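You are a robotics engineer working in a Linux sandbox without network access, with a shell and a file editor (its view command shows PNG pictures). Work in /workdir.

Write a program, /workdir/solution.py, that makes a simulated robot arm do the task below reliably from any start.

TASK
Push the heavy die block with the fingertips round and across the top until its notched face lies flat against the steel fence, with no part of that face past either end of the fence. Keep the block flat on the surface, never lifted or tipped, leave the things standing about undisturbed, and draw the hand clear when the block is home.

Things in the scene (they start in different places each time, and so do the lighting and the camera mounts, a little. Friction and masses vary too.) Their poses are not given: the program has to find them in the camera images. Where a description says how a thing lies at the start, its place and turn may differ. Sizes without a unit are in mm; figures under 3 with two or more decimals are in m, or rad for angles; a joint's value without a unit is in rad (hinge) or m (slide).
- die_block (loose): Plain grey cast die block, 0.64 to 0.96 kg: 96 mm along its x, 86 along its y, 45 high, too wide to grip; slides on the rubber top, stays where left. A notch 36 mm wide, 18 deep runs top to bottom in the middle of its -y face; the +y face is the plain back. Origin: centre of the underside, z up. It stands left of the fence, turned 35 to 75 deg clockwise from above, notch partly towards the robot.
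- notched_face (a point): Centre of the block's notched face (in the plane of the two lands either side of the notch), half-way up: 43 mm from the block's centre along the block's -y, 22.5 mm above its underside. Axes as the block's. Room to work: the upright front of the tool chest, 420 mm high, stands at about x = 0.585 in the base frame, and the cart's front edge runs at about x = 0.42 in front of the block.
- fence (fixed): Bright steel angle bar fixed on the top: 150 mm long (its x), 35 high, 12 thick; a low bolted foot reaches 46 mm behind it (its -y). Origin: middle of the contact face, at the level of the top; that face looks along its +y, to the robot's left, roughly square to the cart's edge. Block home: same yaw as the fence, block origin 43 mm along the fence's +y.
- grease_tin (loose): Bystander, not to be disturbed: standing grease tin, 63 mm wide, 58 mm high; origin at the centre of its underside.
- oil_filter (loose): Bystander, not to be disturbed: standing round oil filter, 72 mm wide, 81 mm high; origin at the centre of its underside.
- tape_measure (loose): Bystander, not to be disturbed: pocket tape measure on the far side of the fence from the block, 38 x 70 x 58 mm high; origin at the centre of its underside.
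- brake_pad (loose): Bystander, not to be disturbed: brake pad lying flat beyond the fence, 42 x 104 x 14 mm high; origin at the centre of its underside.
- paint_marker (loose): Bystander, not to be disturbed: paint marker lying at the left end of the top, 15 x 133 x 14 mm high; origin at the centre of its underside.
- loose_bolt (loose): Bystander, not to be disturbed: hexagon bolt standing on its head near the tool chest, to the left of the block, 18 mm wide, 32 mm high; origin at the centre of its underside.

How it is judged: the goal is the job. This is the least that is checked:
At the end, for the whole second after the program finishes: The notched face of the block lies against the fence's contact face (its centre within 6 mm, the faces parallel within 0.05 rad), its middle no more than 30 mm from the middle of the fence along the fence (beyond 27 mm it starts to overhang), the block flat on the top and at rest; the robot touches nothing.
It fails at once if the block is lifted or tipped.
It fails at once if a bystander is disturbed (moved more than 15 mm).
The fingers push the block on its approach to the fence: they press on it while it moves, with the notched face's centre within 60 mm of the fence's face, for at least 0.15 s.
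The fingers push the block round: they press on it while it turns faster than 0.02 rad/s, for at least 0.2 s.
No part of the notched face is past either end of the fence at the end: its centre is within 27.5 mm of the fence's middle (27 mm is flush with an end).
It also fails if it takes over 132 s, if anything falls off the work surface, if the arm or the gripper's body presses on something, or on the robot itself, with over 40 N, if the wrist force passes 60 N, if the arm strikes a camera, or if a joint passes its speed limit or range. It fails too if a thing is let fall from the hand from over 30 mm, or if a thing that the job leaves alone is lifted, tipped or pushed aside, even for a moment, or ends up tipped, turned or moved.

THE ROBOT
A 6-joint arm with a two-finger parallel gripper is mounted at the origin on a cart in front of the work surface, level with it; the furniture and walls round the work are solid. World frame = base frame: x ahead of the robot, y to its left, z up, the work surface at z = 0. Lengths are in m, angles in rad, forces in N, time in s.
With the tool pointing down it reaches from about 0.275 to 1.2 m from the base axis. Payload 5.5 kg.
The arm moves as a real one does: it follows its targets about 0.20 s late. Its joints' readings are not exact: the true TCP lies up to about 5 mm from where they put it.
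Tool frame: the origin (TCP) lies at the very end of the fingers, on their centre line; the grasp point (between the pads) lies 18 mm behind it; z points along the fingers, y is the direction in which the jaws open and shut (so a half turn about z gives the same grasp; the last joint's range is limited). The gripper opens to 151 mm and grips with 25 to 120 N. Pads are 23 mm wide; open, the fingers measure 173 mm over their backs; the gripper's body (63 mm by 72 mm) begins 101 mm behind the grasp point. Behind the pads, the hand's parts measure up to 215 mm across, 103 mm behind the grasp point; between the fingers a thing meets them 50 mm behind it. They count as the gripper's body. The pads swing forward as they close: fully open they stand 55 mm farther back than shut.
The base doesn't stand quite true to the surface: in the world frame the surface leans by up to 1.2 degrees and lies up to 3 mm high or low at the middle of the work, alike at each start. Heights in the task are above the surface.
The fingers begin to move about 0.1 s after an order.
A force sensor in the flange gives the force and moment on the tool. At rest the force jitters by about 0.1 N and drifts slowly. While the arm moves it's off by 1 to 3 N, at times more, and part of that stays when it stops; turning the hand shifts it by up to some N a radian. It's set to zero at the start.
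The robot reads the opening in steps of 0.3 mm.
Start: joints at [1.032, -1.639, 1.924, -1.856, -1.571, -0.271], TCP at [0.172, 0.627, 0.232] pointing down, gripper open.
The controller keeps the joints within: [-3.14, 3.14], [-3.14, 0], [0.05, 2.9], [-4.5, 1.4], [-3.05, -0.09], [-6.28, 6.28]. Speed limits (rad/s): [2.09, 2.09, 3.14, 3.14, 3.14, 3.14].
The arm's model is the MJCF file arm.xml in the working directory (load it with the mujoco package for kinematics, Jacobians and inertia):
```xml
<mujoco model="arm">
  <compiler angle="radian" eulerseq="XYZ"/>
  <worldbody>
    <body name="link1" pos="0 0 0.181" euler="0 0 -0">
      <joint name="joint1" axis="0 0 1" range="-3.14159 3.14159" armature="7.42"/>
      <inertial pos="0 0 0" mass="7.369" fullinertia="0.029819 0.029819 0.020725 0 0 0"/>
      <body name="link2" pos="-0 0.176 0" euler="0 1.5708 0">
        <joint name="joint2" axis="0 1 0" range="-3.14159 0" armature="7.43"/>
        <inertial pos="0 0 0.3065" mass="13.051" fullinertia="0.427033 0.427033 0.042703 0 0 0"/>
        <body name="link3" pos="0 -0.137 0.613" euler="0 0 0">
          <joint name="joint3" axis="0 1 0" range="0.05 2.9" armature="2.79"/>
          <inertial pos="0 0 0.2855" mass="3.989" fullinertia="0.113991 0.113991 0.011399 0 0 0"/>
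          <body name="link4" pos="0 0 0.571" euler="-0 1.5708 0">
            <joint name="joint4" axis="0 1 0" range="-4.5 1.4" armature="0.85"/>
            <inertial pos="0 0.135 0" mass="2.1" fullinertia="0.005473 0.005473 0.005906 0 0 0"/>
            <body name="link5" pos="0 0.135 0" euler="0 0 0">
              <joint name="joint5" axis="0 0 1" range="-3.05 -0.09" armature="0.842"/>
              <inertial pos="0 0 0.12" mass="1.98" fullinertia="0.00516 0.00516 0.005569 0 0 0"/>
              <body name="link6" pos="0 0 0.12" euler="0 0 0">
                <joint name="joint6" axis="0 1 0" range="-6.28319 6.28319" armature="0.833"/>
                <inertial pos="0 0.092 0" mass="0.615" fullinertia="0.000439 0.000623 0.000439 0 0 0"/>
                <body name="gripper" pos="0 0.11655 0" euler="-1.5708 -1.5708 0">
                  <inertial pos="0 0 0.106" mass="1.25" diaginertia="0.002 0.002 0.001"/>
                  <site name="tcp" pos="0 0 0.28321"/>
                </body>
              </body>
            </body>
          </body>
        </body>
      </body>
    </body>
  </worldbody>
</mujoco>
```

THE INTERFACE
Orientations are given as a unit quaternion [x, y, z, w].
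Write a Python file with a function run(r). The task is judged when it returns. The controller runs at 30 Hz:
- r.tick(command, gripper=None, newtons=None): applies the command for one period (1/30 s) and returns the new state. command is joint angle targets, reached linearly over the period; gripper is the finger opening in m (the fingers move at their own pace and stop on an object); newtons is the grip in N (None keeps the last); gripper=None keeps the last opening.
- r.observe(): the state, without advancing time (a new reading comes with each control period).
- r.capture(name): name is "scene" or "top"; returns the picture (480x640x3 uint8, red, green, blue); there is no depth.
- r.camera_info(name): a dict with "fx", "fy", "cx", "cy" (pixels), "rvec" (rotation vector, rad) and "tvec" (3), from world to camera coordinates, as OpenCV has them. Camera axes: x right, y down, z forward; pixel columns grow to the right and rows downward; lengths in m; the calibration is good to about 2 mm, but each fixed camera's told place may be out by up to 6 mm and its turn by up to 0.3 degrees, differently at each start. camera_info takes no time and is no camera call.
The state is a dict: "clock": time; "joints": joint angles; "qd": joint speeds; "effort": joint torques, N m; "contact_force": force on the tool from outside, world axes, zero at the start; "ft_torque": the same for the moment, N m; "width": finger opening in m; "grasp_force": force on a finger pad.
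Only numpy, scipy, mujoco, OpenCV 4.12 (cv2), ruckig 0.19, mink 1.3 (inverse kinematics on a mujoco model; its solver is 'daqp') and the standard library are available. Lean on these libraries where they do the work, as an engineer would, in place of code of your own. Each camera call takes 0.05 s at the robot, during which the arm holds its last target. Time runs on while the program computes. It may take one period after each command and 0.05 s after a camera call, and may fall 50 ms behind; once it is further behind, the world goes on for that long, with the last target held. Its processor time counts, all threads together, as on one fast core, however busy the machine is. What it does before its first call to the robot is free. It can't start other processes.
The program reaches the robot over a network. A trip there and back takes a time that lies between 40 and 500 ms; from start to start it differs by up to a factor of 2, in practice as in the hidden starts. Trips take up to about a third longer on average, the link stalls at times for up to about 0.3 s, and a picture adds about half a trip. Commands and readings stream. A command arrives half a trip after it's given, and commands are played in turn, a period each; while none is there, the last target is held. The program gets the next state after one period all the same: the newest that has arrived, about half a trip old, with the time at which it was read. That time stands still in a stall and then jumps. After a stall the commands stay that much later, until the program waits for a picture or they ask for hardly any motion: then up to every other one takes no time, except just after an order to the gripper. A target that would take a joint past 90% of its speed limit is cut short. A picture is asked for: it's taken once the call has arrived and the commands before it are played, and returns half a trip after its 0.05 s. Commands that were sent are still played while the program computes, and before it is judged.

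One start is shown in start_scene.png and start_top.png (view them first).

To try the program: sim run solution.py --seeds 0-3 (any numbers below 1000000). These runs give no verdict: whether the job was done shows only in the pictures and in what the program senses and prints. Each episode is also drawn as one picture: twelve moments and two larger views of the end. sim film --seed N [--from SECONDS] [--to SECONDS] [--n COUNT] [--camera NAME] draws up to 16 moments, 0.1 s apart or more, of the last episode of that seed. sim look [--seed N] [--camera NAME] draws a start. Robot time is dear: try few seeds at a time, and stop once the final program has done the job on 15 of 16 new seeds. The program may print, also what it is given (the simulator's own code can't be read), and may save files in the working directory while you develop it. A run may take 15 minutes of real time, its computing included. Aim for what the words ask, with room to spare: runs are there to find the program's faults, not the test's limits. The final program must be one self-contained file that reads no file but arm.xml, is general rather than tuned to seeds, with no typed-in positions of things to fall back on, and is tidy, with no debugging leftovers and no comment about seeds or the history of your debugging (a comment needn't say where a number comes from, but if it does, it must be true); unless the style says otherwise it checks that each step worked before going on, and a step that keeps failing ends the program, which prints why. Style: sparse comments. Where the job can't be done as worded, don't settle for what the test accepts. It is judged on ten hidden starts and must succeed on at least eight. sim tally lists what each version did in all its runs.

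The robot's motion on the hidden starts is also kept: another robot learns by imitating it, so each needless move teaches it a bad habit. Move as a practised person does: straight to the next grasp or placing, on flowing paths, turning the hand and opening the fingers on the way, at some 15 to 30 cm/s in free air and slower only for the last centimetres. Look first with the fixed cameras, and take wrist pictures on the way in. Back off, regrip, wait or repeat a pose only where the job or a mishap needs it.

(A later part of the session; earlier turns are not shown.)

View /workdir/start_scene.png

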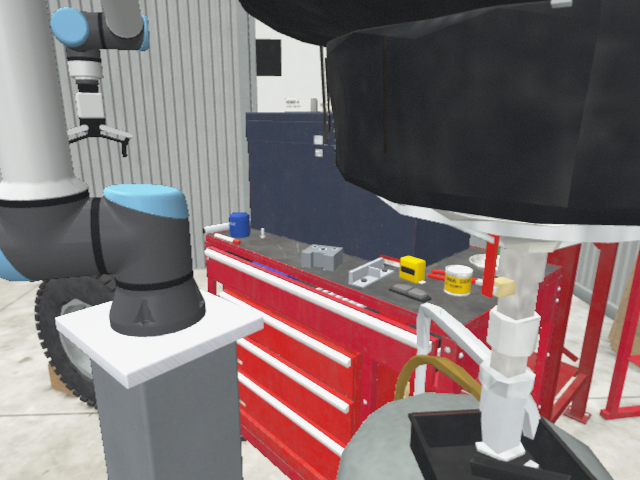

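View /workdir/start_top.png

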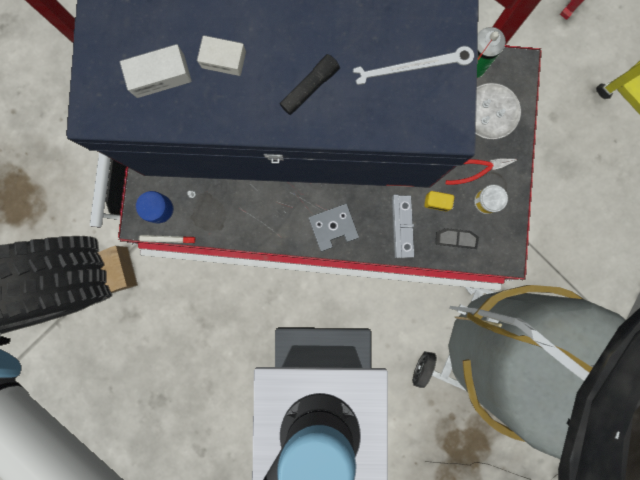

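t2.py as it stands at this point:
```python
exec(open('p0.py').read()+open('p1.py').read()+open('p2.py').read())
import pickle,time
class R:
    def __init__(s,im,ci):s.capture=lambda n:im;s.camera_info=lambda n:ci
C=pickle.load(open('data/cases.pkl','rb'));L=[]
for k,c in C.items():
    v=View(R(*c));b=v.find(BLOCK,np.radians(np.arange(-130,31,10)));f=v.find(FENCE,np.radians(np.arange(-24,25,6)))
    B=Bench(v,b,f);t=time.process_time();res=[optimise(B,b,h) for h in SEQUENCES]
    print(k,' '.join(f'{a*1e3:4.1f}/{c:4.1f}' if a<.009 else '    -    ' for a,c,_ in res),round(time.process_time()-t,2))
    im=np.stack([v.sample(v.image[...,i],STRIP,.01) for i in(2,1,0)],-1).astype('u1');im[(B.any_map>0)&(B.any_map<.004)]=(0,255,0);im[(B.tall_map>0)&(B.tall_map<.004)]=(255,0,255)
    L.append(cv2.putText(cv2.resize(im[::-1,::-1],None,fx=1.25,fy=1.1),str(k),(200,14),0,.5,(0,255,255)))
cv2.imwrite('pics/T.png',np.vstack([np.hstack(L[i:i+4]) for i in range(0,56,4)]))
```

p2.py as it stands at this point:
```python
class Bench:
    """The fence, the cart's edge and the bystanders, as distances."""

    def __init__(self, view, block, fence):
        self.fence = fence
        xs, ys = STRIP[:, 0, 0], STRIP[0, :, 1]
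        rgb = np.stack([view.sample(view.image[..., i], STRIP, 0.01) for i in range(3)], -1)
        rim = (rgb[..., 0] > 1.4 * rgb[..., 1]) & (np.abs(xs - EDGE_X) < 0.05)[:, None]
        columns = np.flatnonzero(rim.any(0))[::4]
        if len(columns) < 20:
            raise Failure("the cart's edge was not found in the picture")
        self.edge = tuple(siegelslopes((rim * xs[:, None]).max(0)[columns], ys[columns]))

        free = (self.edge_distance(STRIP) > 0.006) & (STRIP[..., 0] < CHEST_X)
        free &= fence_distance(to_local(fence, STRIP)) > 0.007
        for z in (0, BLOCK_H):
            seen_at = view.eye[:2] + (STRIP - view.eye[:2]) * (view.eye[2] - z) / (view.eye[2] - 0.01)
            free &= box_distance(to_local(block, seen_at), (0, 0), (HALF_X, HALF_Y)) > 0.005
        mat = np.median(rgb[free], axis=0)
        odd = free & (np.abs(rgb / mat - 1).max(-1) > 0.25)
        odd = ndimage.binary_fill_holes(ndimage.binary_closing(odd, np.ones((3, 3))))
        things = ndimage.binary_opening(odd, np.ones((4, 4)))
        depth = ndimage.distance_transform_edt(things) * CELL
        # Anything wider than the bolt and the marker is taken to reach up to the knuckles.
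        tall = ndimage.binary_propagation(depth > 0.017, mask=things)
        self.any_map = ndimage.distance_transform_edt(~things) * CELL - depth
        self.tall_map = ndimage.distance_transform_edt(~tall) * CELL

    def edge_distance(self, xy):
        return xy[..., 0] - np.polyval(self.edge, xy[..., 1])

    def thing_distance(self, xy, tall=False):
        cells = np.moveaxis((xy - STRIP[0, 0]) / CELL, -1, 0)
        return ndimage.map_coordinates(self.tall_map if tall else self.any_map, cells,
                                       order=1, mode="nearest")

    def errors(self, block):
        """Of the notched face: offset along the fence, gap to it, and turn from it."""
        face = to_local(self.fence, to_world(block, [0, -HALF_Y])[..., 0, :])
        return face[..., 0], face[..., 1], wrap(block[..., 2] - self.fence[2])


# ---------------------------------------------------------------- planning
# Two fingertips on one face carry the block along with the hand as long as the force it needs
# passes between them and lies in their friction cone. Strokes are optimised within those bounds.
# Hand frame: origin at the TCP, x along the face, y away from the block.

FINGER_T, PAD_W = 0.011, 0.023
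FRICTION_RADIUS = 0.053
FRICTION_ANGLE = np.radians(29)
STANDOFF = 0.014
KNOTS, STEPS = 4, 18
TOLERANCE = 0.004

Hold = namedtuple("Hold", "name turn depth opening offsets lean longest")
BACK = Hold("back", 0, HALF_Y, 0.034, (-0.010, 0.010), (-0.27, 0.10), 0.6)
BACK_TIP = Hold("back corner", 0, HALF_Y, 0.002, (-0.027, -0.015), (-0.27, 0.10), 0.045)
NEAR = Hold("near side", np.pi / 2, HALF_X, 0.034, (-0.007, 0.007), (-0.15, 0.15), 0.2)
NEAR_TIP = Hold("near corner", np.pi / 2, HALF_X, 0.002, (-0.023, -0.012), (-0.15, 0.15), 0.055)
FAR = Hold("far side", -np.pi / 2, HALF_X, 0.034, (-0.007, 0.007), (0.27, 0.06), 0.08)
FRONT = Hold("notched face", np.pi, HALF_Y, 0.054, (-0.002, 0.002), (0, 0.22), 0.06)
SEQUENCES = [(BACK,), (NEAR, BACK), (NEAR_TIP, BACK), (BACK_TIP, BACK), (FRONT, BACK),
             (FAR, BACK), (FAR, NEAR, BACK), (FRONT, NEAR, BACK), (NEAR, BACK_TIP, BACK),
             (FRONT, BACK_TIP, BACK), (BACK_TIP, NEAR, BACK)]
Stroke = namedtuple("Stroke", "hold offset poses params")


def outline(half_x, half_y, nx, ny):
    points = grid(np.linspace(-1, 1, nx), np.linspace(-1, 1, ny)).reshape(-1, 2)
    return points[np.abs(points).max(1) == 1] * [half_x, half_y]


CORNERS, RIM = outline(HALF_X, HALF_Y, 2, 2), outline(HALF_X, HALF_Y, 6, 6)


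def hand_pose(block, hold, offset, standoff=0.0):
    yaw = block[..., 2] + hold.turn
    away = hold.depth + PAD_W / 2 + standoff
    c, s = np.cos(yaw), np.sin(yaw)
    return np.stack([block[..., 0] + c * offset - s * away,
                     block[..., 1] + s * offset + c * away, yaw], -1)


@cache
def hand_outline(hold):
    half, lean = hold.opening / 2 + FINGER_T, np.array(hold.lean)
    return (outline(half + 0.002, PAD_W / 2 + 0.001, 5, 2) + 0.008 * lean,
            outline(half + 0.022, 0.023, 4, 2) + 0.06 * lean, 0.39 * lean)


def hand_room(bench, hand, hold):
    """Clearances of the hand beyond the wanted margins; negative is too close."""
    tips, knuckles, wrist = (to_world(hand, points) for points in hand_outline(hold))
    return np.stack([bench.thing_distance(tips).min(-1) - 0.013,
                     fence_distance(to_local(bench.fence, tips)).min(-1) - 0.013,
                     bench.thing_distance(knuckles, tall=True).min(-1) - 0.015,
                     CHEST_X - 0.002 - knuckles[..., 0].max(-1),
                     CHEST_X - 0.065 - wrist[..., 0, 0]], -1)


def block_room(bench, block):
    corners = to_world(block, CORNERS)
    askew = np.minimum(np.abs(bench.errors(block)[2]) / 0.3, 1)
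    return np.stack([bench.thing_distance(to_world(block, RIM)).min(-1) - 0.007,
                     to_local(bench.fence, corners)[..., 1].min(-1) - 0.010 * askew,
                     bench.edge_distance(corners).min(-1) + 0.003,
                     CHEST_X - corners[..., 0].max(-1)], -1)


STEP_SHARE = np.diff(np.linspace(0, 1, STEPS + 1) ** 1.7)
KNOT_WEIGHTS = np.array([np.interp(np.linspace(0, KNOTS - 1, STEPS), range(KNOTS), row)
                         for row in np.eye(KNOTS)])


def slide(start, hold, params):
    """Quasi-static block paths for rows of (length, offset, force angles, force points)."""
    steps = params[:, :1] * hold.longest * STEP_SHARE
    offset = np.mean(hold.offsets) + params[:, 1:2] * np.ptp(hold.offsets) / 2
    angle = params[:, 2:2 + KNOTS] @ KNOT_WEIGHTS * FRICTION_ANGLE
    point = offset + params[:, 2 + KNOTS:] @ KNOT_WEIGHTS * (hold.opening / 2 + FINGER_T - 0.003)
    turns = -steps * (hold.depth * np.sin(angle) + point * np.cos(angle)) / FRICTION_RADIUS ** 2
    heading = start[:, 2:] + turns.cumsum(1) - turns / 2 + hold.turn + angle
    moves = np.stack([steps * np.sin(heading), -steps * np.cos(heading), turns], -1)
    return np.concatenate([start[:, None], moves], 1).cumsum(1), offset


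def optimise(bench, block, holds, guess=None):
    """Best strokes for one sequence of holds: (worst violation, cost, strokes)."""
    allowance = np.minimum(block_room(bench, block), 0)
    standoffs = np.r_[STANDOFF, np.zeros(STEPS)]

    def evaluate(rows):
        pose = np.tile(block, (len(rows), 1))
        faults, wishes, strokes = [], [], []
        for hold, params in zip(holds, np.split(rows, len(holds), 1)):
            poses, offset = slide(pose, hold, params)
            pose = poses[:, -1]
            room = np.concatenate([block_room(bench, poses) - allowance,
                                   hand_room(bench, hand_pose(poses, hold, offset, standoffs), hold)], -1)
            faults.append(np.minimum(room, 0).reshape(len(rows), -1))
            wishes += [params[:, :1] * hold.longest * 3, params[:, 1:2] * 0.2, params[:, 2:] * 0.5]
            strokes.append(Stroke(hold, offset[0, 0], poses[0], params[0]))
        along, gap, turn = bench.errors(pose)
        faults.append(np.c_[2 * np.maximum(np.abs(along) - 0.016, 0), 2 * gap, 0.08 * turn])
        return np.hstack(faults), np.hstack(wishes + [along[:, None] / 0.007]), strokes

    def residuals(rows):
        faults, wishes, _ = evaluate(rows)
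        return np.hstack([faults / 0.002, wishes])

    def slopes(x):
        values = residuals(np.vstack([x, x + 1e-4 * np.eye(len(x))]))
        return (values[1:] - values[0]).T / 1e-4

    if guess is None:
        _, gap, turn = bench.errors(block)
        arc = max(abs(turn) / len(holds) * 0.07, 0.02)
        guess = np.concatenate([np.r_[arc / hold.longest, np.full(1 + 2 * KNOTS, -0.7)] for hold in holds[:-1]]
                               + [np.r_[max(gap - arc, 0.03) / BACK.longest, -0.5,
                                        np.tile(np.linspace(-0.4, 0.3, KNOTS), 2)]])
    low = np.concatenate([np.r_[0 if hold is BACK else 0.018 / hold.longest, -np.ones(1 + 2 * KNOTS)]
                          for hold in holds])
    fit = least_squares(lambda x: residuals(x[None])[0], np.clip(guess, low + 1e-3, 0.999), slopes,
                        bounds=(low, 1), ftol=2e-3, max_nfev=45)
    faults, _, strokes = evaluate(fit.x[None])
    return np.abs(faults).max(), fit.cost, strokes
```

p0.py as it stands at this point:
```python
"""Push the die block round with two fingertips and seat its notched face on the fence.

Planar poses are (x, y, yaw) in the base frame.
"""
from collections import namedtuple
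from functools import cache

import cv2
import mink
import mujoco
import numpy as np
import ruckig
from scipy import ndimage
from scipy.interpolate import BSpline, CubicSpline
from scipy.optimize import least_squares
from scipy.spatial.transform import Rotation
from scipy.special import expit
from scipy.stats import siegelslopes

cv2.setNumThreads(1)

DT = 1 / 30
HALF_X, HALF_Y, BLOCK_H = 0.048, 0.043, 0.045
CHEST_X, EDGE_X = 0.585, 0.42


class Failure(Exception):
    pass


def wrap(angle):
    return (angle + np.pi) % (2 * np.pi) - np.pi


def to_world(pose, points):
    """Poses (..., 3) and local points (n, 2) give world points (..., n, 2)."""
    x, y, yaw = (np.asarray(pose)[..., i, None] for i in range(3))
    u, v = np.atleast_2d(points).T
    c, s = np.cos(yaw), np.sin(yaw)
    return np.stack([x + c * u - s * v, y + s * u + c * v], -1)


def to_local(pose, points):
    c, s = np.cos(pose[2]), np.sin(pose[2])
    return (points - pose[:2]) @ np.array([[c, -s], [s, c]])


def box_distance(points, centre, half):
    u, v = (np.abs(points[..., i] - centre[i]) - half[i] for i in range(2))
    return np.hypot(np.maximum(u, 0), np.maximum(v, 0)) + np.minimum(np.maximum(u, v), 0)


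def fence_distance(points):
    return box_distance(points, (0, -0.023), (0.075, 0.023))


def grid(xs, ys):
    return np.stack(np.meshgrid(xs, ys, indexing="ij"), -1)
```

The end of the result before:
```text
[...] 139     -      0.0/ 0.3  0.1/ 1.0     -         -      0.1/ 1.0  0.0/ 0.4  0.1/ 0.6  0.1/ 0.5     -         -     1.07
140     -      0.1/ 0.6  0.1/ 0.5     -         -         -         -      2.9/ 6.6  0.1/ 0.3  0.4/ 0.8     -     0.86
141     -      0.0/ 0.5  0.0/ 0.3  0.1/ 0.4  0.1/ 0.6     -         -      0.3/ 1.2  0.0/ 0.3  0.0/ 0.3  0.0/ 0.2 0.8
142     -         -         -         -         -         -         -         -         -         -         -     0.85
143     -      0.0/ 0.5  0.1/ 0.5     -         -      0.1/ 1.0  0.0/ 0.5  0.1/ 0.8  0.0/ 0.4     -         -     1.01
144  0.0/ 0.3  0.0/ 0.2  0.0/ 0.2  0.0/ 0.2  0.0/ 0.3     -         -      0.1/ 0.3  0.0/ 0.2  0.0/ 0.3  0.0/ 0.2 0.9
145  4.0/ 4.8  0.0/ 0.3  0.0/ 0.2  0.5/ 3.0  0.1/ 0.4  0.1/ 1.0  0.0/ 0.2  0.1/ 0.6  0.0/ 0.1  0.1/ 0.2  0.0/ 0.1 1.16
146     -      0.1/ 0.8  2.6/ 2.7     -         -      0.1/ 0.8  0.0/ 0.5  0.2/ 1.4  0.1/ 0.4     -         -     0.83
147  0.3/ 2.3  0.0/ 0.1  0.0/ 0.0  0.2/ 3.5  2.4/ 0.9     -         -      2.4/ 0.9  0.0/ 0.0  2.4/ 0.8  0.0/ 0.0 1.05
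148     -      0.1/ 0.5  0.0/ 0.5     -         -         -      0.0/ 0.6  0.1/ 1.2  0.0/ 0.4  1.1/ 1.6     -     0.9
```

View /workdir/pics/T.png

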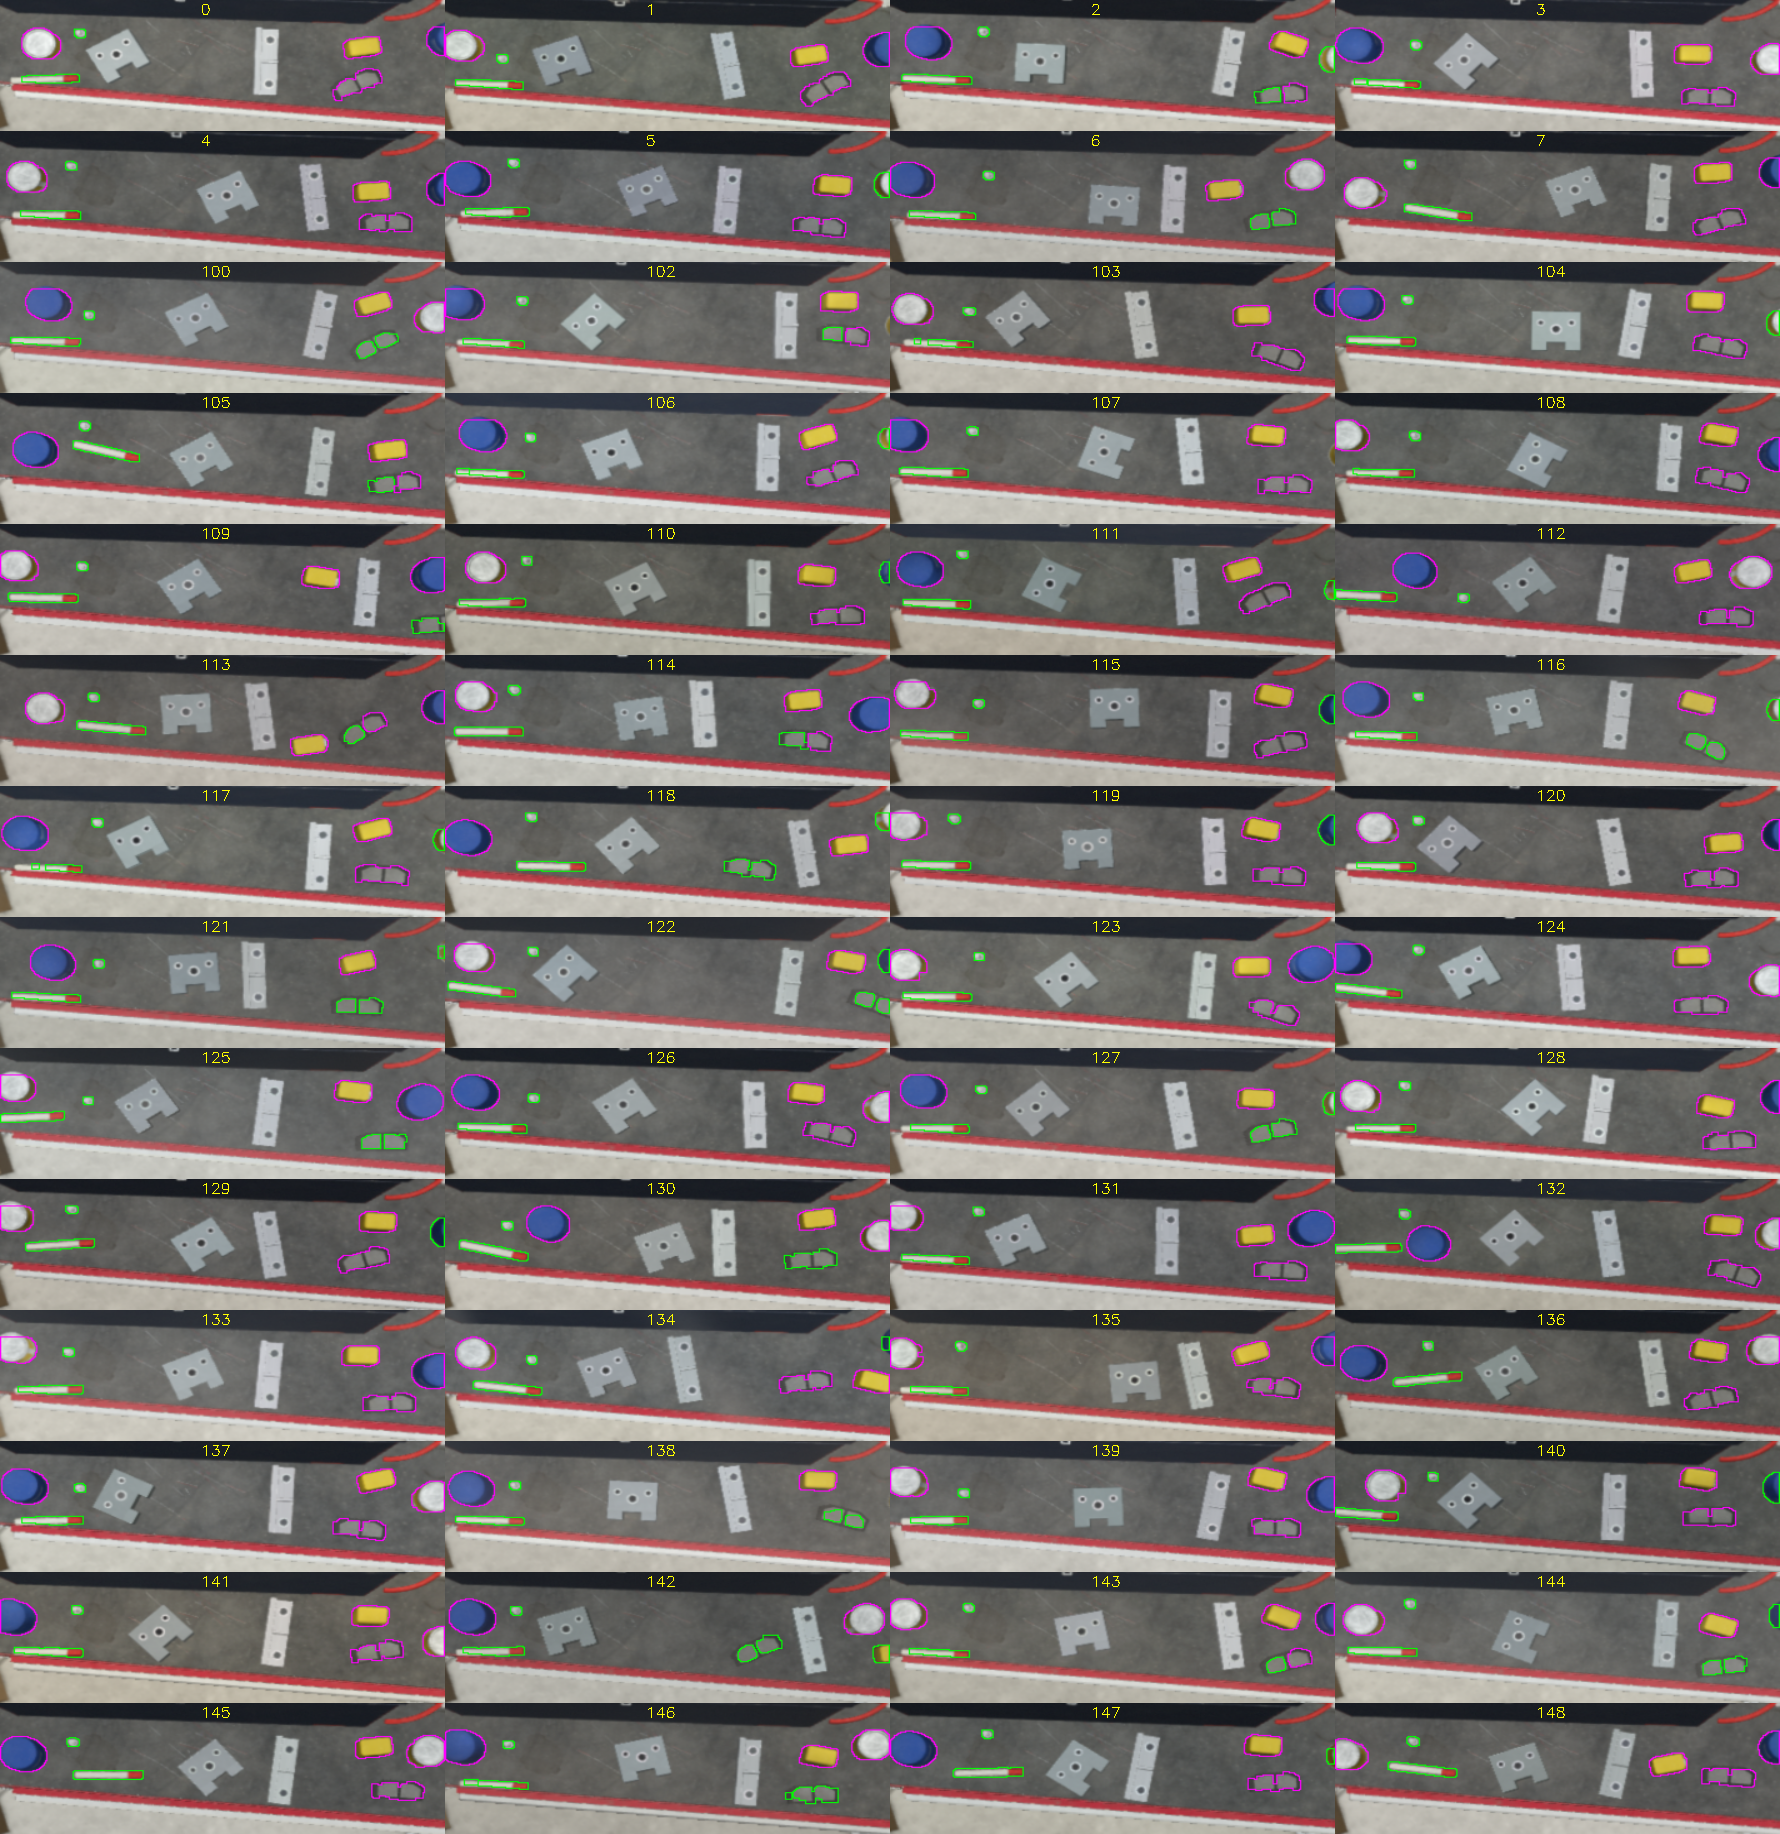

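```bash
cd /workdir; python - <<'E'
s=open('p2.py').read()
s=s.replace('''"""The fence, the cart's edge and the bystanders''','''"""The fence, the cart's edge, the chest and the bystanders''')
s=s.replace('''ys[columns]))

''','''ys[columns]))
        darkening = np.gradient(rgb[..., 0], axis=0) * (xs > CHEST_X - 0.02)[:, None]
        columns = np.flatnonzero(ys > fence[1])[::4]
        self.chest = tuple(siegelslopes(xs[darkening.argmin(0)[columns]], ys[columns]))

''')
s=s.replace("(STRIP[..., 0] < CHEST_X)","(self.chest_distance(STRIP) > 0.006)")
s=s.replace('''    def thing_distance''','''    def chest_distance(self, xy):
        return np.polyval(self.chest, xy[..., 1]) - xy[..., 0]

    def thing_distance''')
s=s.replace("CHEST_X - 0.002 - knuckles[..., 0].max(-1)","bench.chest_distance(knuckles).min(-1) - 0.016")
s=s.replace("CHEST_X - 0.065 - wrist[..., 0, 0]","bench.chest_distance(wrist).min(-1) - 0.085")
s=s.replace("CHEST_X - corners[..., 0].max(-1)","bench.chest_distance(corners).min(-1) - 0.014")
s=s.replace("(0.27, 0.06), 0.08)","(0.27, 0.06), 0.08)\nFAR_TIP = Hold(\"far corner\", -np.pi / 2, HALF_X, 0.002, (-0.023, -0.012), (0.27, 0.06), 0.045)")
s=s.replace("(FRONT, BACK_TIP, BACK), (BACK_TIP, NEAR, BACK)]","(FRONT, BACK_TIP, BACK), (FAR_TIP, NEAR, BACK)]")
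s=s.replace("TOLERANCE = 0.004\n","")
s+='''def plan(bench, block, remaining):
    """The fewest strokes that take the block home, keeping to the last plan if it still holds."""
    options = []
    if remaining:
        options.append(optimise(bench, block, [stroke.hold for stroke in remaining],
                                np.concatenate([stroke.params for stroke in remaining])))
        violation, cost, strokes = options[0]
        print('warm', violation, cost)  #DBG
        if violation < 0.004 and cost < 6:
            return strokes
    for holds in SEQUENCES:
        options.append(optimise(bench, block, holds))
        violation, cost, strokes = options[-1]
        if violation < 0.003 and cost < 2:
            return strokes
    usable = [(cost + len(strokes), strokes) for violation, cost, strokes in options if violation < 0.0065]
    print('tight', [(round(v * 1e3, 1), round(c, 1)) for v, c, _ in options if v < .01])  #DBG
    if not usable:
        raise Failure("no way to push the block home keeps clear of the things around it")
    return min(usable, key=lambda option: option[0])[1]


'''
open('p2.py','w').write(s)
s=open('p0.py').read()
s=s.replace("import ruckig\n","").replace(", CubicSpline","")
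open('p0.py','w').write(s)
E
cat > p3.py <<'E'
# ---------------------------------------------------------------- motion
# A waypoint is (x, y, z, yaw, lean x, lean y). The hand leans back and towards the robot, so that
# only its tips touch, the wrist clears the chest and the camera sees the block.

TIP_CLEARANCE = 0.012
FREE_SPEED, NEAR_SPEED, PUSH_SPEED, TOUCH_SPEED, CREEP_SPEED = 0.28, 0.15, 0.09, 0.045, 0.0015
FREE_TURN, PUSH_TURN = 1.5, 0.75
FORCE_LIMIT, SEATED_FORCE = 35, 7
LOOK_GAP, MAX_OFFSET = 0.018, 0.025


def tool_rotation(waypoint):
    z = -np.r_[waypoint[4:], 1]
    y = np.cross([np.sin(waypoint[3]), -np.cos(waypoint[3]), 0], z)
    axes = np.c_[np.cross(y, z), y, z]
    return axes / np.linalg.norm(axes, axis=0)


def curve(*controls):
    knots = np.r_[0, 0, np.linspace(0, 1, len(controls) - 1), 1, 1]
    return BSpline(knots, np.array(controls), 2)(np.linspace(0, 1, 40))


def at_height(waypoint, z):
    return np.r_[waypoint[:2], z, waypoint[3:]]


class Arm:
    def __init__(self, r):
        model = mujoco.MjModel.from_xml_path("arm.xml")
        self.config = mink.Configuration(model)
        self.task = mink.FrameTask("tcp", "site", position_cost=1.0, orientation_cost=0.3)
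        self.r = r
        self.state = r.observe()
        self.config.update(np.array(self.state["joints"]))
        tcp = self.config.get_transform_frame_to_world("tcp", "site").as_matrix()
        self.at = np.r_[tcp[:3, 3], np.arctan2(tcp[1, 1], tcp[0, 1]), tcp[:2, 2] / tcp[2, 2]]

    def step(self, waypoint, opening=None):
        rotation = mink.SO3.from_matrix(tool_rotation(waypoint))
        self.task.set_target(mink.SE3.from_rotation_and_translation(rotation, waypoint[:3]))
        for _ in range(2):
            self.config.integrate_inplace(mink.solve_ik(self.config, [self.task], DT, "daqp"), DT)
        self.at = waypoint
        self.state = self.r.tick(self.config.q, opening)
        LOG.append(np.r_[self.state['clock'], waypoint, self.state['contact_force']])  #DBG

    def follow(self, legs, opening=None, guarded=True):
        """Run legs of (waypoints, speed, turn rate) as one smooth move."""
        points, times = [self.at], [0.0]
        for waypoints, speed, turn_rate in legs:
            for waypoint in waypoints:
                change = waypoint - points[-1]
                times.append(times[-1] + max(np.linalg.norm(change[:3]) / speed, abs(change[3]) / turn_rate,
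                                             np.linalg.norm(change[4:]) / 0.6, 1e-6))
                points.append(waypoint)
        window = np.hanning(13)[1:-1]
        clock = np.arange(-len(window) + 2, np.ceil(times[-1] / DT) + len(window)) * DT
        path = np.transpose([np.convolve(np.interp(clock, times, axis), window / window.sum(), "valid")
                             for axis in np.transpose(points)])
        for i, waypoint in enumerate(path):
            self.step(waypoint, opening if i == len(window) else None)
            if guarded and np.linalg.norm(self.state["contact_force"]) > FORCE_LIMIT:
                raise Failure("the hand met something solid")

    def settle(self):
        for _ in range(6):
            self.step(self.at)

    def balls(self):
        """Rough cover of the hand and wrist."""
        _, across, along = tool_rotation(self.at).T
        spread = self.state["width"] / 2 + 0.02
        return ([np.r_[self.at[:3] - along * 0.07 + across * side, 0.028] for side in (-spread, 0, spread)]
                + [np.r_[self.at[:3] - along * up, 0.033 + 0.07 * up] for up in np.arange(0.11, 0.47, 0.05)])


class Job:
    def __init__(self, arm):
        self.arm = arm
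        self.bias = np.zeros(2)  # where the arm finds a point, less where the camera sees it
        self.held = None  # the hold, while the fingers are down at the block

    def survey(self):
        view = View(self.arm.r)
        self.block = view.find(BLOCK, np.radians(np.arange(-130, 31, 10)))
        fence = view.find(FENCE, np.radians(np.arange(-24, 25, 6)))
        self.bench = Bench(view, self.block, fence)
        print('block', self.block * U, 'fence', fence * U)  #DBG
        homes = [RIM + [along, HALF_Y] for along in np.linspace(-MAX_OFFSET, MAX_OFFSET, 11)]
        if all(self.bench.thing_distance(to_world(fence, home)).min() < 0 for home in homes):
            raise Failure("a bystander lies at the fence where the block has to go")

    def look(self, expected):
        over_fence = [np.r_[xy, 0.01, 0.026] for xy in
                      to_world(self.bench.fence, grid(np.linspace(-0.07, 0.07, 11), [-0.022])[:, 0])]
        self.block = View(self.arm.r).find(BLOCK, expected[2] + np.radians(np.arange(-30, 31, 10)),
                                           expected, self.arm.balls() + over_fence)
        print('  t', round(self.arm.state['clock'], 1), 'miss', (self.block - expected) * U, 'err', np.array(self.bench.errors(self.block)) * U, 'q', np.array(View.q) * 100)  #DBG

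    def waypoint(self, block, hold, offset, standoff=0.0):
        hand = hand_pose(block, hold, offset, standoff)
        dip = np.abs(hold.lean) @ [hold.opening / 2 + FINGER_T, PAD_W / 2]
        return np.r_[hand[:2] + self.bias, TIP_CLEARANCE + dip, hand[2],
                     to_world([0, 0, hand[2]], hold.lean)[0]]

    def outward(self):
        return to_world([0, 0, self.block[2] + self.held.turn], [0, 1])[0]

    def backed_off(self, distance):
        return self.arm.at + np.r_[self.outward() * distance, np.zeros(4)]

    def way_round(self, start, goal, hold):
        """A low path round the block to the next face, or None if there is no room."""
        centre = self.block[:2] + self.bias
        a, b = complex(*(start[:2] - centre)), complex(*(goal[:2] - centre))
        share = np.linspace(0, 1, 25)
        path = np.linspace(start, goal, len(share))
        for bulge in (0, 0.08, 0.16, 0.24, 0.32):
            arc = a * (b / a) ** share * (1 + bulge * np.sin(np.pi * share))
            path[:, :2] = centre + np.c_[arc.real, arc.imag]
            hand = np.c_[path[:, :2] - self.bias, path[:, 3]]
            tips = to_world(hand, np.vstack([hand_outline(h)[0] for h in (self.held, hold)]))
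            if box_distance(to_local(self.block, tips), (0, 0), (HALF_X, HALF_Y))[3:].min() > 0.012:
                clear = all(hand_room(self.bench, hand, h)[:, :4].min() > -0.001 for h in (self.held, hold))
                return path if clear and abs(np.angle(b / a)) < 2.2 else None
        return None

    def way_to(self, goal, hold):
        above = at_height(goal, goal[2] + BLOCK_H)
        descent = ([goal], PUSH_SPEED, FREE_TURN)
        if self.held is None:
            return [(curve(self.arm.at, at_height(goal, min(0.16, self.arm.at[2])), above),
                     FREE_SPEED, FREE_TURN), descent]
        start = self.backed_off(0.010)
        release = ([start], PUSH_SPEED, FREE_TURN)
        path = self.way_round(start, goal, hold)
        print('  round', path is not None)  #DBG
        if path is not None:
            return [release, (path, NEAR_SPEED, FREE_TURN)]
        crowded = self.bench.thing_distance(np.linspace(start[:2], goal[:2]), tall=True).min() < 0.05
        top = 0.125 if crowded else 0.09
        hop = curve(at_height(start, start[2] + BLOCK_H), at_height(start, top), at_height(goal, top), above)
        return [([start], TOUCH_SPEED, FREE_TURN), (hop, NEAR_SPEED, FREE_TURN), descent]

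    def facing(self, path):
        """The same path with whichever half turn of the hand is nearer."""
        path = np.array(path)
        path[:, 3] += np.pi * np.round((self.arm.at[3] - path[0, 3]) / np.pi - 0.05)
        return path

    def push(self, stroke, last):
        hold, offset, poses, _ = stroke
        if last:
            poses = ndimage.zoom(poses, (8, 1), order=1, mode="nearest")
            poses = poses[:max(np.count_nonzero(self.bench.errors(poses)[1] > LOOK_GAP), 1)]
        path = self.facing([self.waypoint(poses[0], hold, offset, STANDOFF)]
                           + [self.waypoint(pose, hold, offset) for pose in poses])
        slow = 1 + np.count_nonzero(np.linalg.norm(poses[:, :2] - poses[0, :2], axis=1) < 0.008)
        legs = self.way_to(path[0], hold) + [(path[1:slow], TOUCH_SPEED, PUSH_TURN),
                                             (path[slow:], PUSH_SPEED, PUSH_TURN)]
        opening = None if self.held and self.held.opening == hold.opening else hold.opening
        self.held = hold
        self.arm.follow(legs, opening)
        self.arm.settle()
        before = self.block
        self.look(poses[-1])
        if np.linalg.norm(self.block[:2] - before[:2]) > 0.003:
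            self.bias += self.outward() * self.finger_place()[1]
        print('  bias', self.bias * 1e3)  #DBG

    def finger_place(self):
        """The hand's offset along the pushed face, and the leading finger's distance from it."""
        face = self.block + [0, 0, self.held.turn]
        offset, away = to_local(face, self.arm.at[:2] - self.bias)
        skew = self.arm.at[3] - face[2]
        lead = PAD_W / 2 * abs(np.cos(skew)) + (self.held.opening / 2 + FINGER_T) * abs(np.sin(skew))
        return offset, away - self.held.depth - lead

    def lined_up(self):
        along, gap, turn = self.bench.errors(self.block)
        return self.held is BACK and gap < 0.04 and abs(turn) < 0.35 and abs(along) < MAX_OFFSET + 0.2 * gap

    def seat(self):
        """Close the measured gap, then creep: the force comes too late to stop a faster push."""
        fence = self.bench.fence
        along, away = to_local(fence, self.block[:2])
        steer = 0.3 * max(away - HALF_Y, 0)
        home = np.r_[to_world(fence, [along - np.clip(along, -steer, steer), HALF_Y + 0.0005])[0], fence[2]]
        resting = self.arm.r.observe()["contact_force"][:2]
        target = self.facing([self.waypoint(home, BACK, self.finger_place()[0])])
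        self.arm.follow([(target, TOUCH_SPEED, PUSH_TURN)])
        self.block = home
        for _ in range(int(0.005 / CREEP_SPEED / DT)):
            if (self.arm.state["contact_force"][:2] - resting) @ self.outward() > SEATED_FORCE:
                break
            self.arm.step(self.backed_off(-CREEP_SPEED * DT))
        print('  crept', _ * CREEP_SPEED * DT * 1e3, resting, self.arm.state["contact_force"])  #DBG

    def withdraw(self):
        if self.held is not None:
            start, back = self.backed_off(0.008), self.backed_off(0.020)
            self.arm.follow([([start], TOUCH_SPEED, FREE_TURN),
                             (curve(start, back, at_height(back, 0.13)), 0.2, FREE_TURN)], guarded=False)
            self.held = None

    def do(self):
        self.survey()
        strokes = []
        for _ in range(7):
            stroke, *strokes = plan(self.bench, self.block, strokes)
            print('plan', [(s.hold.name, (s.poses[-1] * U).round().tolist()) for s in [stroke] + strokes])  #DBG
            self.push(stroke, last=not strokes)
            if self.lined_up():
                self.seat()
                self.withdraw()
                self.look(self.block)
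                along, gap, turn = self.bench.errors(self.block)
                if abs(along) < MAX_OFFSET and abs(gap) < 0.003 and abs(turn) < 0.03:
                    print(f"Block home: {along * 1e3:.1f} mm from the fence's middle, "
                          f"gap {gap * 1e3:.1f} mm, turn {turn:.3f} rad")
                    return
        raise Failure("the block is still not home after seven pushes")


def run(r):
    job = Job(Arm(r))
    try:
        job.do()
    except Failure as reason:
        print(f"Stopped: {reason}")
        job.withdraw()
    if LOG: A = np.array(LOG); np.save(f'data/log_{int(job.bench.fence[1]*-1e4)}.npy', A); print('Fmin', A[:, 7:].min(0), 'Fmax', A[:, 7:].max(0))  #DBG
LOG = []; U = np.array([1e3, 1e3, 57.3]); np.set_printoptions(precision=1, suppress=True, linewidth=200, legacy='1.25')  #DBG
E
sed -i '/import Rotation/d' p0.py; cat p0.py p1.py p2.py p3.py > dev.py; OMP_NUM_THREADS=1 python t2.py | grep -E '^(0|1|3|6|103|113|114|117|120|121|122|124|130|135) '; sim run dev.py --seeds 2-3
```

```text
0     -      3.3/ 2.2  0.0/ 0.5     -         -         -         -      8.4/26.0  3.3/ 2.3     -         -     0.73
1     -      2.5/ 1.5  3.0/ 2.0     -         -         -         -      8.5/28.6  2.5/ 1.2  8.2/14.8     -     0.94
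3  2.2/ 1.1  0.0/ 0.5  0.0/ 0.4  2.2/ 0.9  6.1/ 6.1     -         -      0.1/ 0.8  0.0/ 0.4  7.6/ 8.4     -     0.9
6     -         -         -         -         -      5.3/ 4.8  5.1/ 3.8  0.7/ 2.8     -      0.3/ 1.5  5.2/ 3.9 0.87
103     -      0.1/ 0.5  0.0/ 0.4  0.1/ 0.4     -         -      7.6/ 8.3  0.3/ 1.6  0.0/ 0.2  0.1/ 0.3     -     0.83
113     -         -         -         -         -      5.9/ 9.2     -         -         -         -         -     0.76
114     -         -         -         -         -      0.6/ 0.8  0.7/ 0.4  3.5/ 5.3     -      7.7/13.5  0.0/ 0.4 1.01
117     -      0.1/ 0.8  0.0/ 0.7     -         -         -      0.1/ 0.7  3.6/ 9.3  0.0/ 0.5     -      0.0/ 0.6 0.92
120     -         -      0.1/ 0.5     -         -         -         -         -         -         -         -     0.81
121     -         -         -         -         -      5.9/ 5.0  5.9/ 4.7     -         -         -      4.5/ 3.0 0.74
122     -      0.0/ 0.9  0.0/ 0.8     -         -         -         -         -      0.1/ 0.8  0.1/ 0.8     -     1.11
124     -      0.1/ 0.7  0.1/ 0.6     -         -      1.5/ 1.1  1.5/ 0.7     -      0.1/ 0.4     -      4.1/ 2.4 0.82
130     -         -         -         -      0.1/ 0.6  7.7/10.2  7.7/ 8.1  0.1/ 1.1     -      0.1/ 0.4  0.1/ 0.5 0.85
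135     -         -         -         -         -      0.8/ 1.2  0.8/ 0.6  0.6/ 2.6     -      0.1/ 0.8  1.0/ 0.7 0.98
seed 2: ran (16.68 s, 0.37 s of it while the program computed)
  peaks (forces smoothed over 0.04 s; joint_speed as a share of its limit): {'wrist_N': 31.42, 'joint_speed': 0.58}
  printed:
    block [500.9 165.5 -93.4] fence [ 508.3 -185.1   -9.5]
    plan [('near side', [525.0, 61.0, -25.0]), ('back', [515.0, -143.0, -9.0])]
      t 5.8 miss [ 2.   5.8 -0.7] err [-35.1 210.6 -16.7] q [13.8 88.8 84.6]
      bias [ 1.1 -0.5]
    warm 0.00011603856782603506 0.2673005920395588
    plan [('back', [515.0, -143.0, -9.0])]
      round False
      t 11.6 miss [ 4.3  5.5 -0.1] err [ 0.5 24.5  1.5] q [10.6 76.7 74.6]
      bias [ 0.2 -6.6]
      crept 0.8 [-0.1  3.8] [-1.9 11.4  9.8]
      t 14.7 miss [0.5 0.4 0.4] err [0.7 1.  0.4] q [11.1 74.7 62.9]
    Block home: 0.7 mm from the fence's middle, gap 1.0 mm, turn 0.007 rad
    Fmin [-5.7 -2.2 -2.7] Fmax [ 1.8 24.6 19.7]
seed 3: ran (12.25 s, 0.23 s of it while the program computed)
  peaks (forces smoothed over 0.04 s; joint_speed as a share of its limit): {'wrist_N': 38.52, 'joint_speed': 0.23}
  printed:
    block [505.4 202.9 -43.4] fence [ 499.8 -120.6    2.1]
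    plan [('back', [498.0, -78.0, 2.0])]
      t 7.2 miss [-1.5 -0.5 -0.1] err [-4.5 18.3  0.9] q [10.8 85.4 81.6]
      bias [-0.   0.4]
      crept 0.7 [-0.9  2.8] [-8.6 16.8 12.8]
      t 10.1 miss [-0.1  0.4 -0.1] err [-0.1  1.  -0.1] q [11.4 88.6 80.5]
    Block home: -0.1 mm from the fence's middle, gap 1.0 mm, turn -0.001 rad
    Fmin [-13.3  -3.1  -2.6] Fmax [ 4.6 28.4 23.4]
seed 2 drawn, picture: /workdir/pics/film_14_2.png
seed 3 drawn, picture: /workdir/pics/film_14_3.png
2 run
```

View /workdir/pics/film_14_2.png

```bash
cd /workdir; ls data/log*; python -c "
import numpy as np,glob
np.set_printoptions(precision=2,suppress=True,linewidth=200)
A=np.load(glob.glob('data/log_120*')[0]);A[:,1:4]*=1e3;print(A[70:205:6][:,[0,1,2,3,4,7,8,9]]);print(A[205::2][:,[0,1,2,3,4,7,8,9]])"
```

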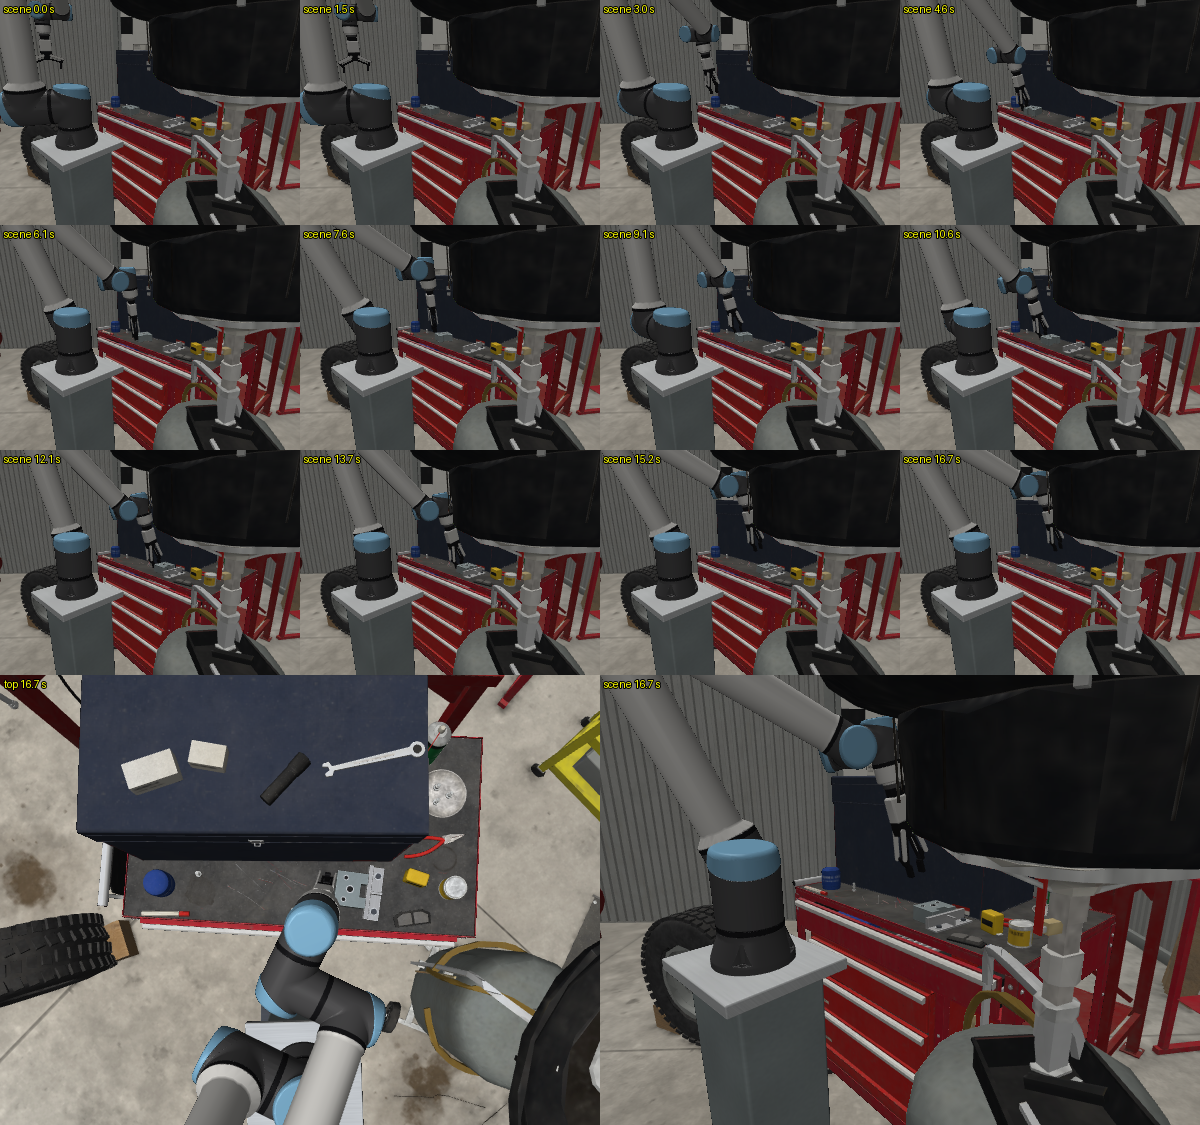

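```text
data/log_1205.npy
data/log_1851.npy
[[  3.   545.22 259.54  49.88  -0.76  -0.55  -0.61  -0.67]
 [  3.19 545.2  259.51  31.96  -0.76  -0.67  -0.98  -0.65]
 [  3.36 542.71 256.88  21.2   -0.76   0.98  -3.1   -1.36]
 [  3.58 536.54 250.75  20.71  -0.75  -0.58  -0.59  -0.36]
 [  3.8  528.45 245.84  20.71  -0.7    0.98   0.24  -0.5 ]
 [  3.98 515.86 236.9   20.71  -0.59   0.5   -0.91   0.15]
 [  4.18 503.47 223.97  20.71  -0.47   2.79   2.21   1.36]
 [  4.33 493.56 209.    20.71  -0.37   1.9    0.62   1.44]
 [  4.53 485.58 192.9   20.71  -0.28   1.82   2.69   2.5 ]
 [  4.76 479.16 176.1   20.71  -0.2    2.77   3.26   1.86]
 [  4.98 474.13 158.83  20.71  -0.13   1.45   2.88   1.63]
 [  5.18 470.32 141.25  20.71  -0.08   0.92   2.12   2.1 ]
 [  5.4  467.58 123.47  20.71  -0.03   1.18   3.23   2.93]
 [  5.58 466.05 105.55  20.71   0.     0.45   2.52   2.21]
 [  5.77 465.83  87.57  20.71   0.03  -0.46   2.88   2.71]
 [  5.94 466.81  69.61  20.71   0.05   0.1    3.84   2.18]
 [  6.2  468.87  51.73  20.71   0.06  -0.95   1.91   2.43]
 [  6.4  471.88  33.99  20.71   0.07  -0.01   3.99   1.18]
 [  6.58 475.63  16.39  20.71   0.06  -1.01   3.29   2.62]
 [  6.8  479.69  -0.03  20.71   0.06  -0.8    2.67   1.58]
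 [  6.99 481.05  -5.07  20.71   0.05   0.11   2.74   1.39]
 [  7.19 481.05  -5.08  20.71   0.05  -1.28   2.63   2.02]
 [  7.96 481.52  -6.32  20.71   0.05  -1.03   2.72   2.22]]
[[  8.06 482.67  -9.39  20.71   0.05  -0.81   2.93   2.35]
 [  8.13 483.69 -12.11  20.71   0.05  -1.02   2.79   2.35]
 [  8.2  484.74 -14.91  20.71   0.04  -0.79   3.07   2.25]
 [  8.28 485.78 -17.67  20.71   0.04  -1.27   2.96   2.13]
 [  8.34 486.67 -20.04  20.71   0.04  -1.08   2.89   2.29]
 [  8.4  487.27 -21.64  20.71   0.04  -1.23   2.83   2.57]
 [  8.47 487.54 -22.37  20.71   0.04  -1.25   3.06   2.32]
 [  8.52 487.61 -22.54  20.71   0.04  -0.85   3.28   2.3 ]
 [  8.58 487.61 -22.59  20.71   0.04  -1.13   3.21   2.09]
 [  8.65 487.61 -22.69  20.71   0.04  -1.2    3.43   2.59]
 [  8.75 487.62 -22.79  20.71   0.04  -1.35   3.07   1.58]
 [  8.8  487.62 -22.89  20.71   0.04  -1.65   2.78   1.93]
 [  8.8  487.63 -22.99  20.71   0.04  -1.65   2.78   1.93]
 [  8.86 487.63 -23.09  20.71   0.04  -1.2    2.3    1.51]
 [  8.93 487.63 -23.19  20.71   0.04  -0.89   2.     1.76]
 [  9.08 487.63 -23.23  20.71   0.04  -8.98  18.94  15.09]
 [  9.12 487.62 -22.94  20.71   0.04  -9.7   20.08  16.39]
 [  9.19 487.59 -21.93  20.71   0.04 -10.63  21.95  18.11]
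 [  9.29 487.51 -19.81  20.91   0.04 -11.57  24.17  19.83]
 [  9.36 487.39 -16.49  22.64   0.04 -11.84  25.35  20.83]
 [  9.43 487.25 -12.58  27.8    0.04 -12.45  26.91  21.75]
 [  9.5  487.12  -9.08  37.09   0.04 -12.78  27.64  22.77]
 [  9.56 487.03  -6.64  49.28   0.04 -13.    28.15  23.43]
 [  9.62 486.98  -5.25  62.47   0.04 -12.6   28.21  22.69]
 [  9.68 486.95  -4.42  75.77   0.04 -11.34  24.35  19.65]
 [  9.68 486.93  -3.89  89.09   0.04 -11.34  24.35  19.65]
 [  9.74 486.92  -3.56 102.36   0.04  -7.35  17.2   12.87]
 [  9.81 486.91  -3.37 114.54   0.04  -1.81   5.72   2.33]
 [  9.97 486.91  -3.29 123.61   0.04  -0.43  -0.29  -2.43]
 [ 10.   486.91  -3.26 128.43   0.04  -0.61  -0.18  -2.61]
 [ 10.07 486.91  -3.26 129.88   0.04  -0.12   1.39  -2.  ]
 [ 10.14 486.91  -3.26 130.     0.04  -1.61   0.98  -1.36]]
```

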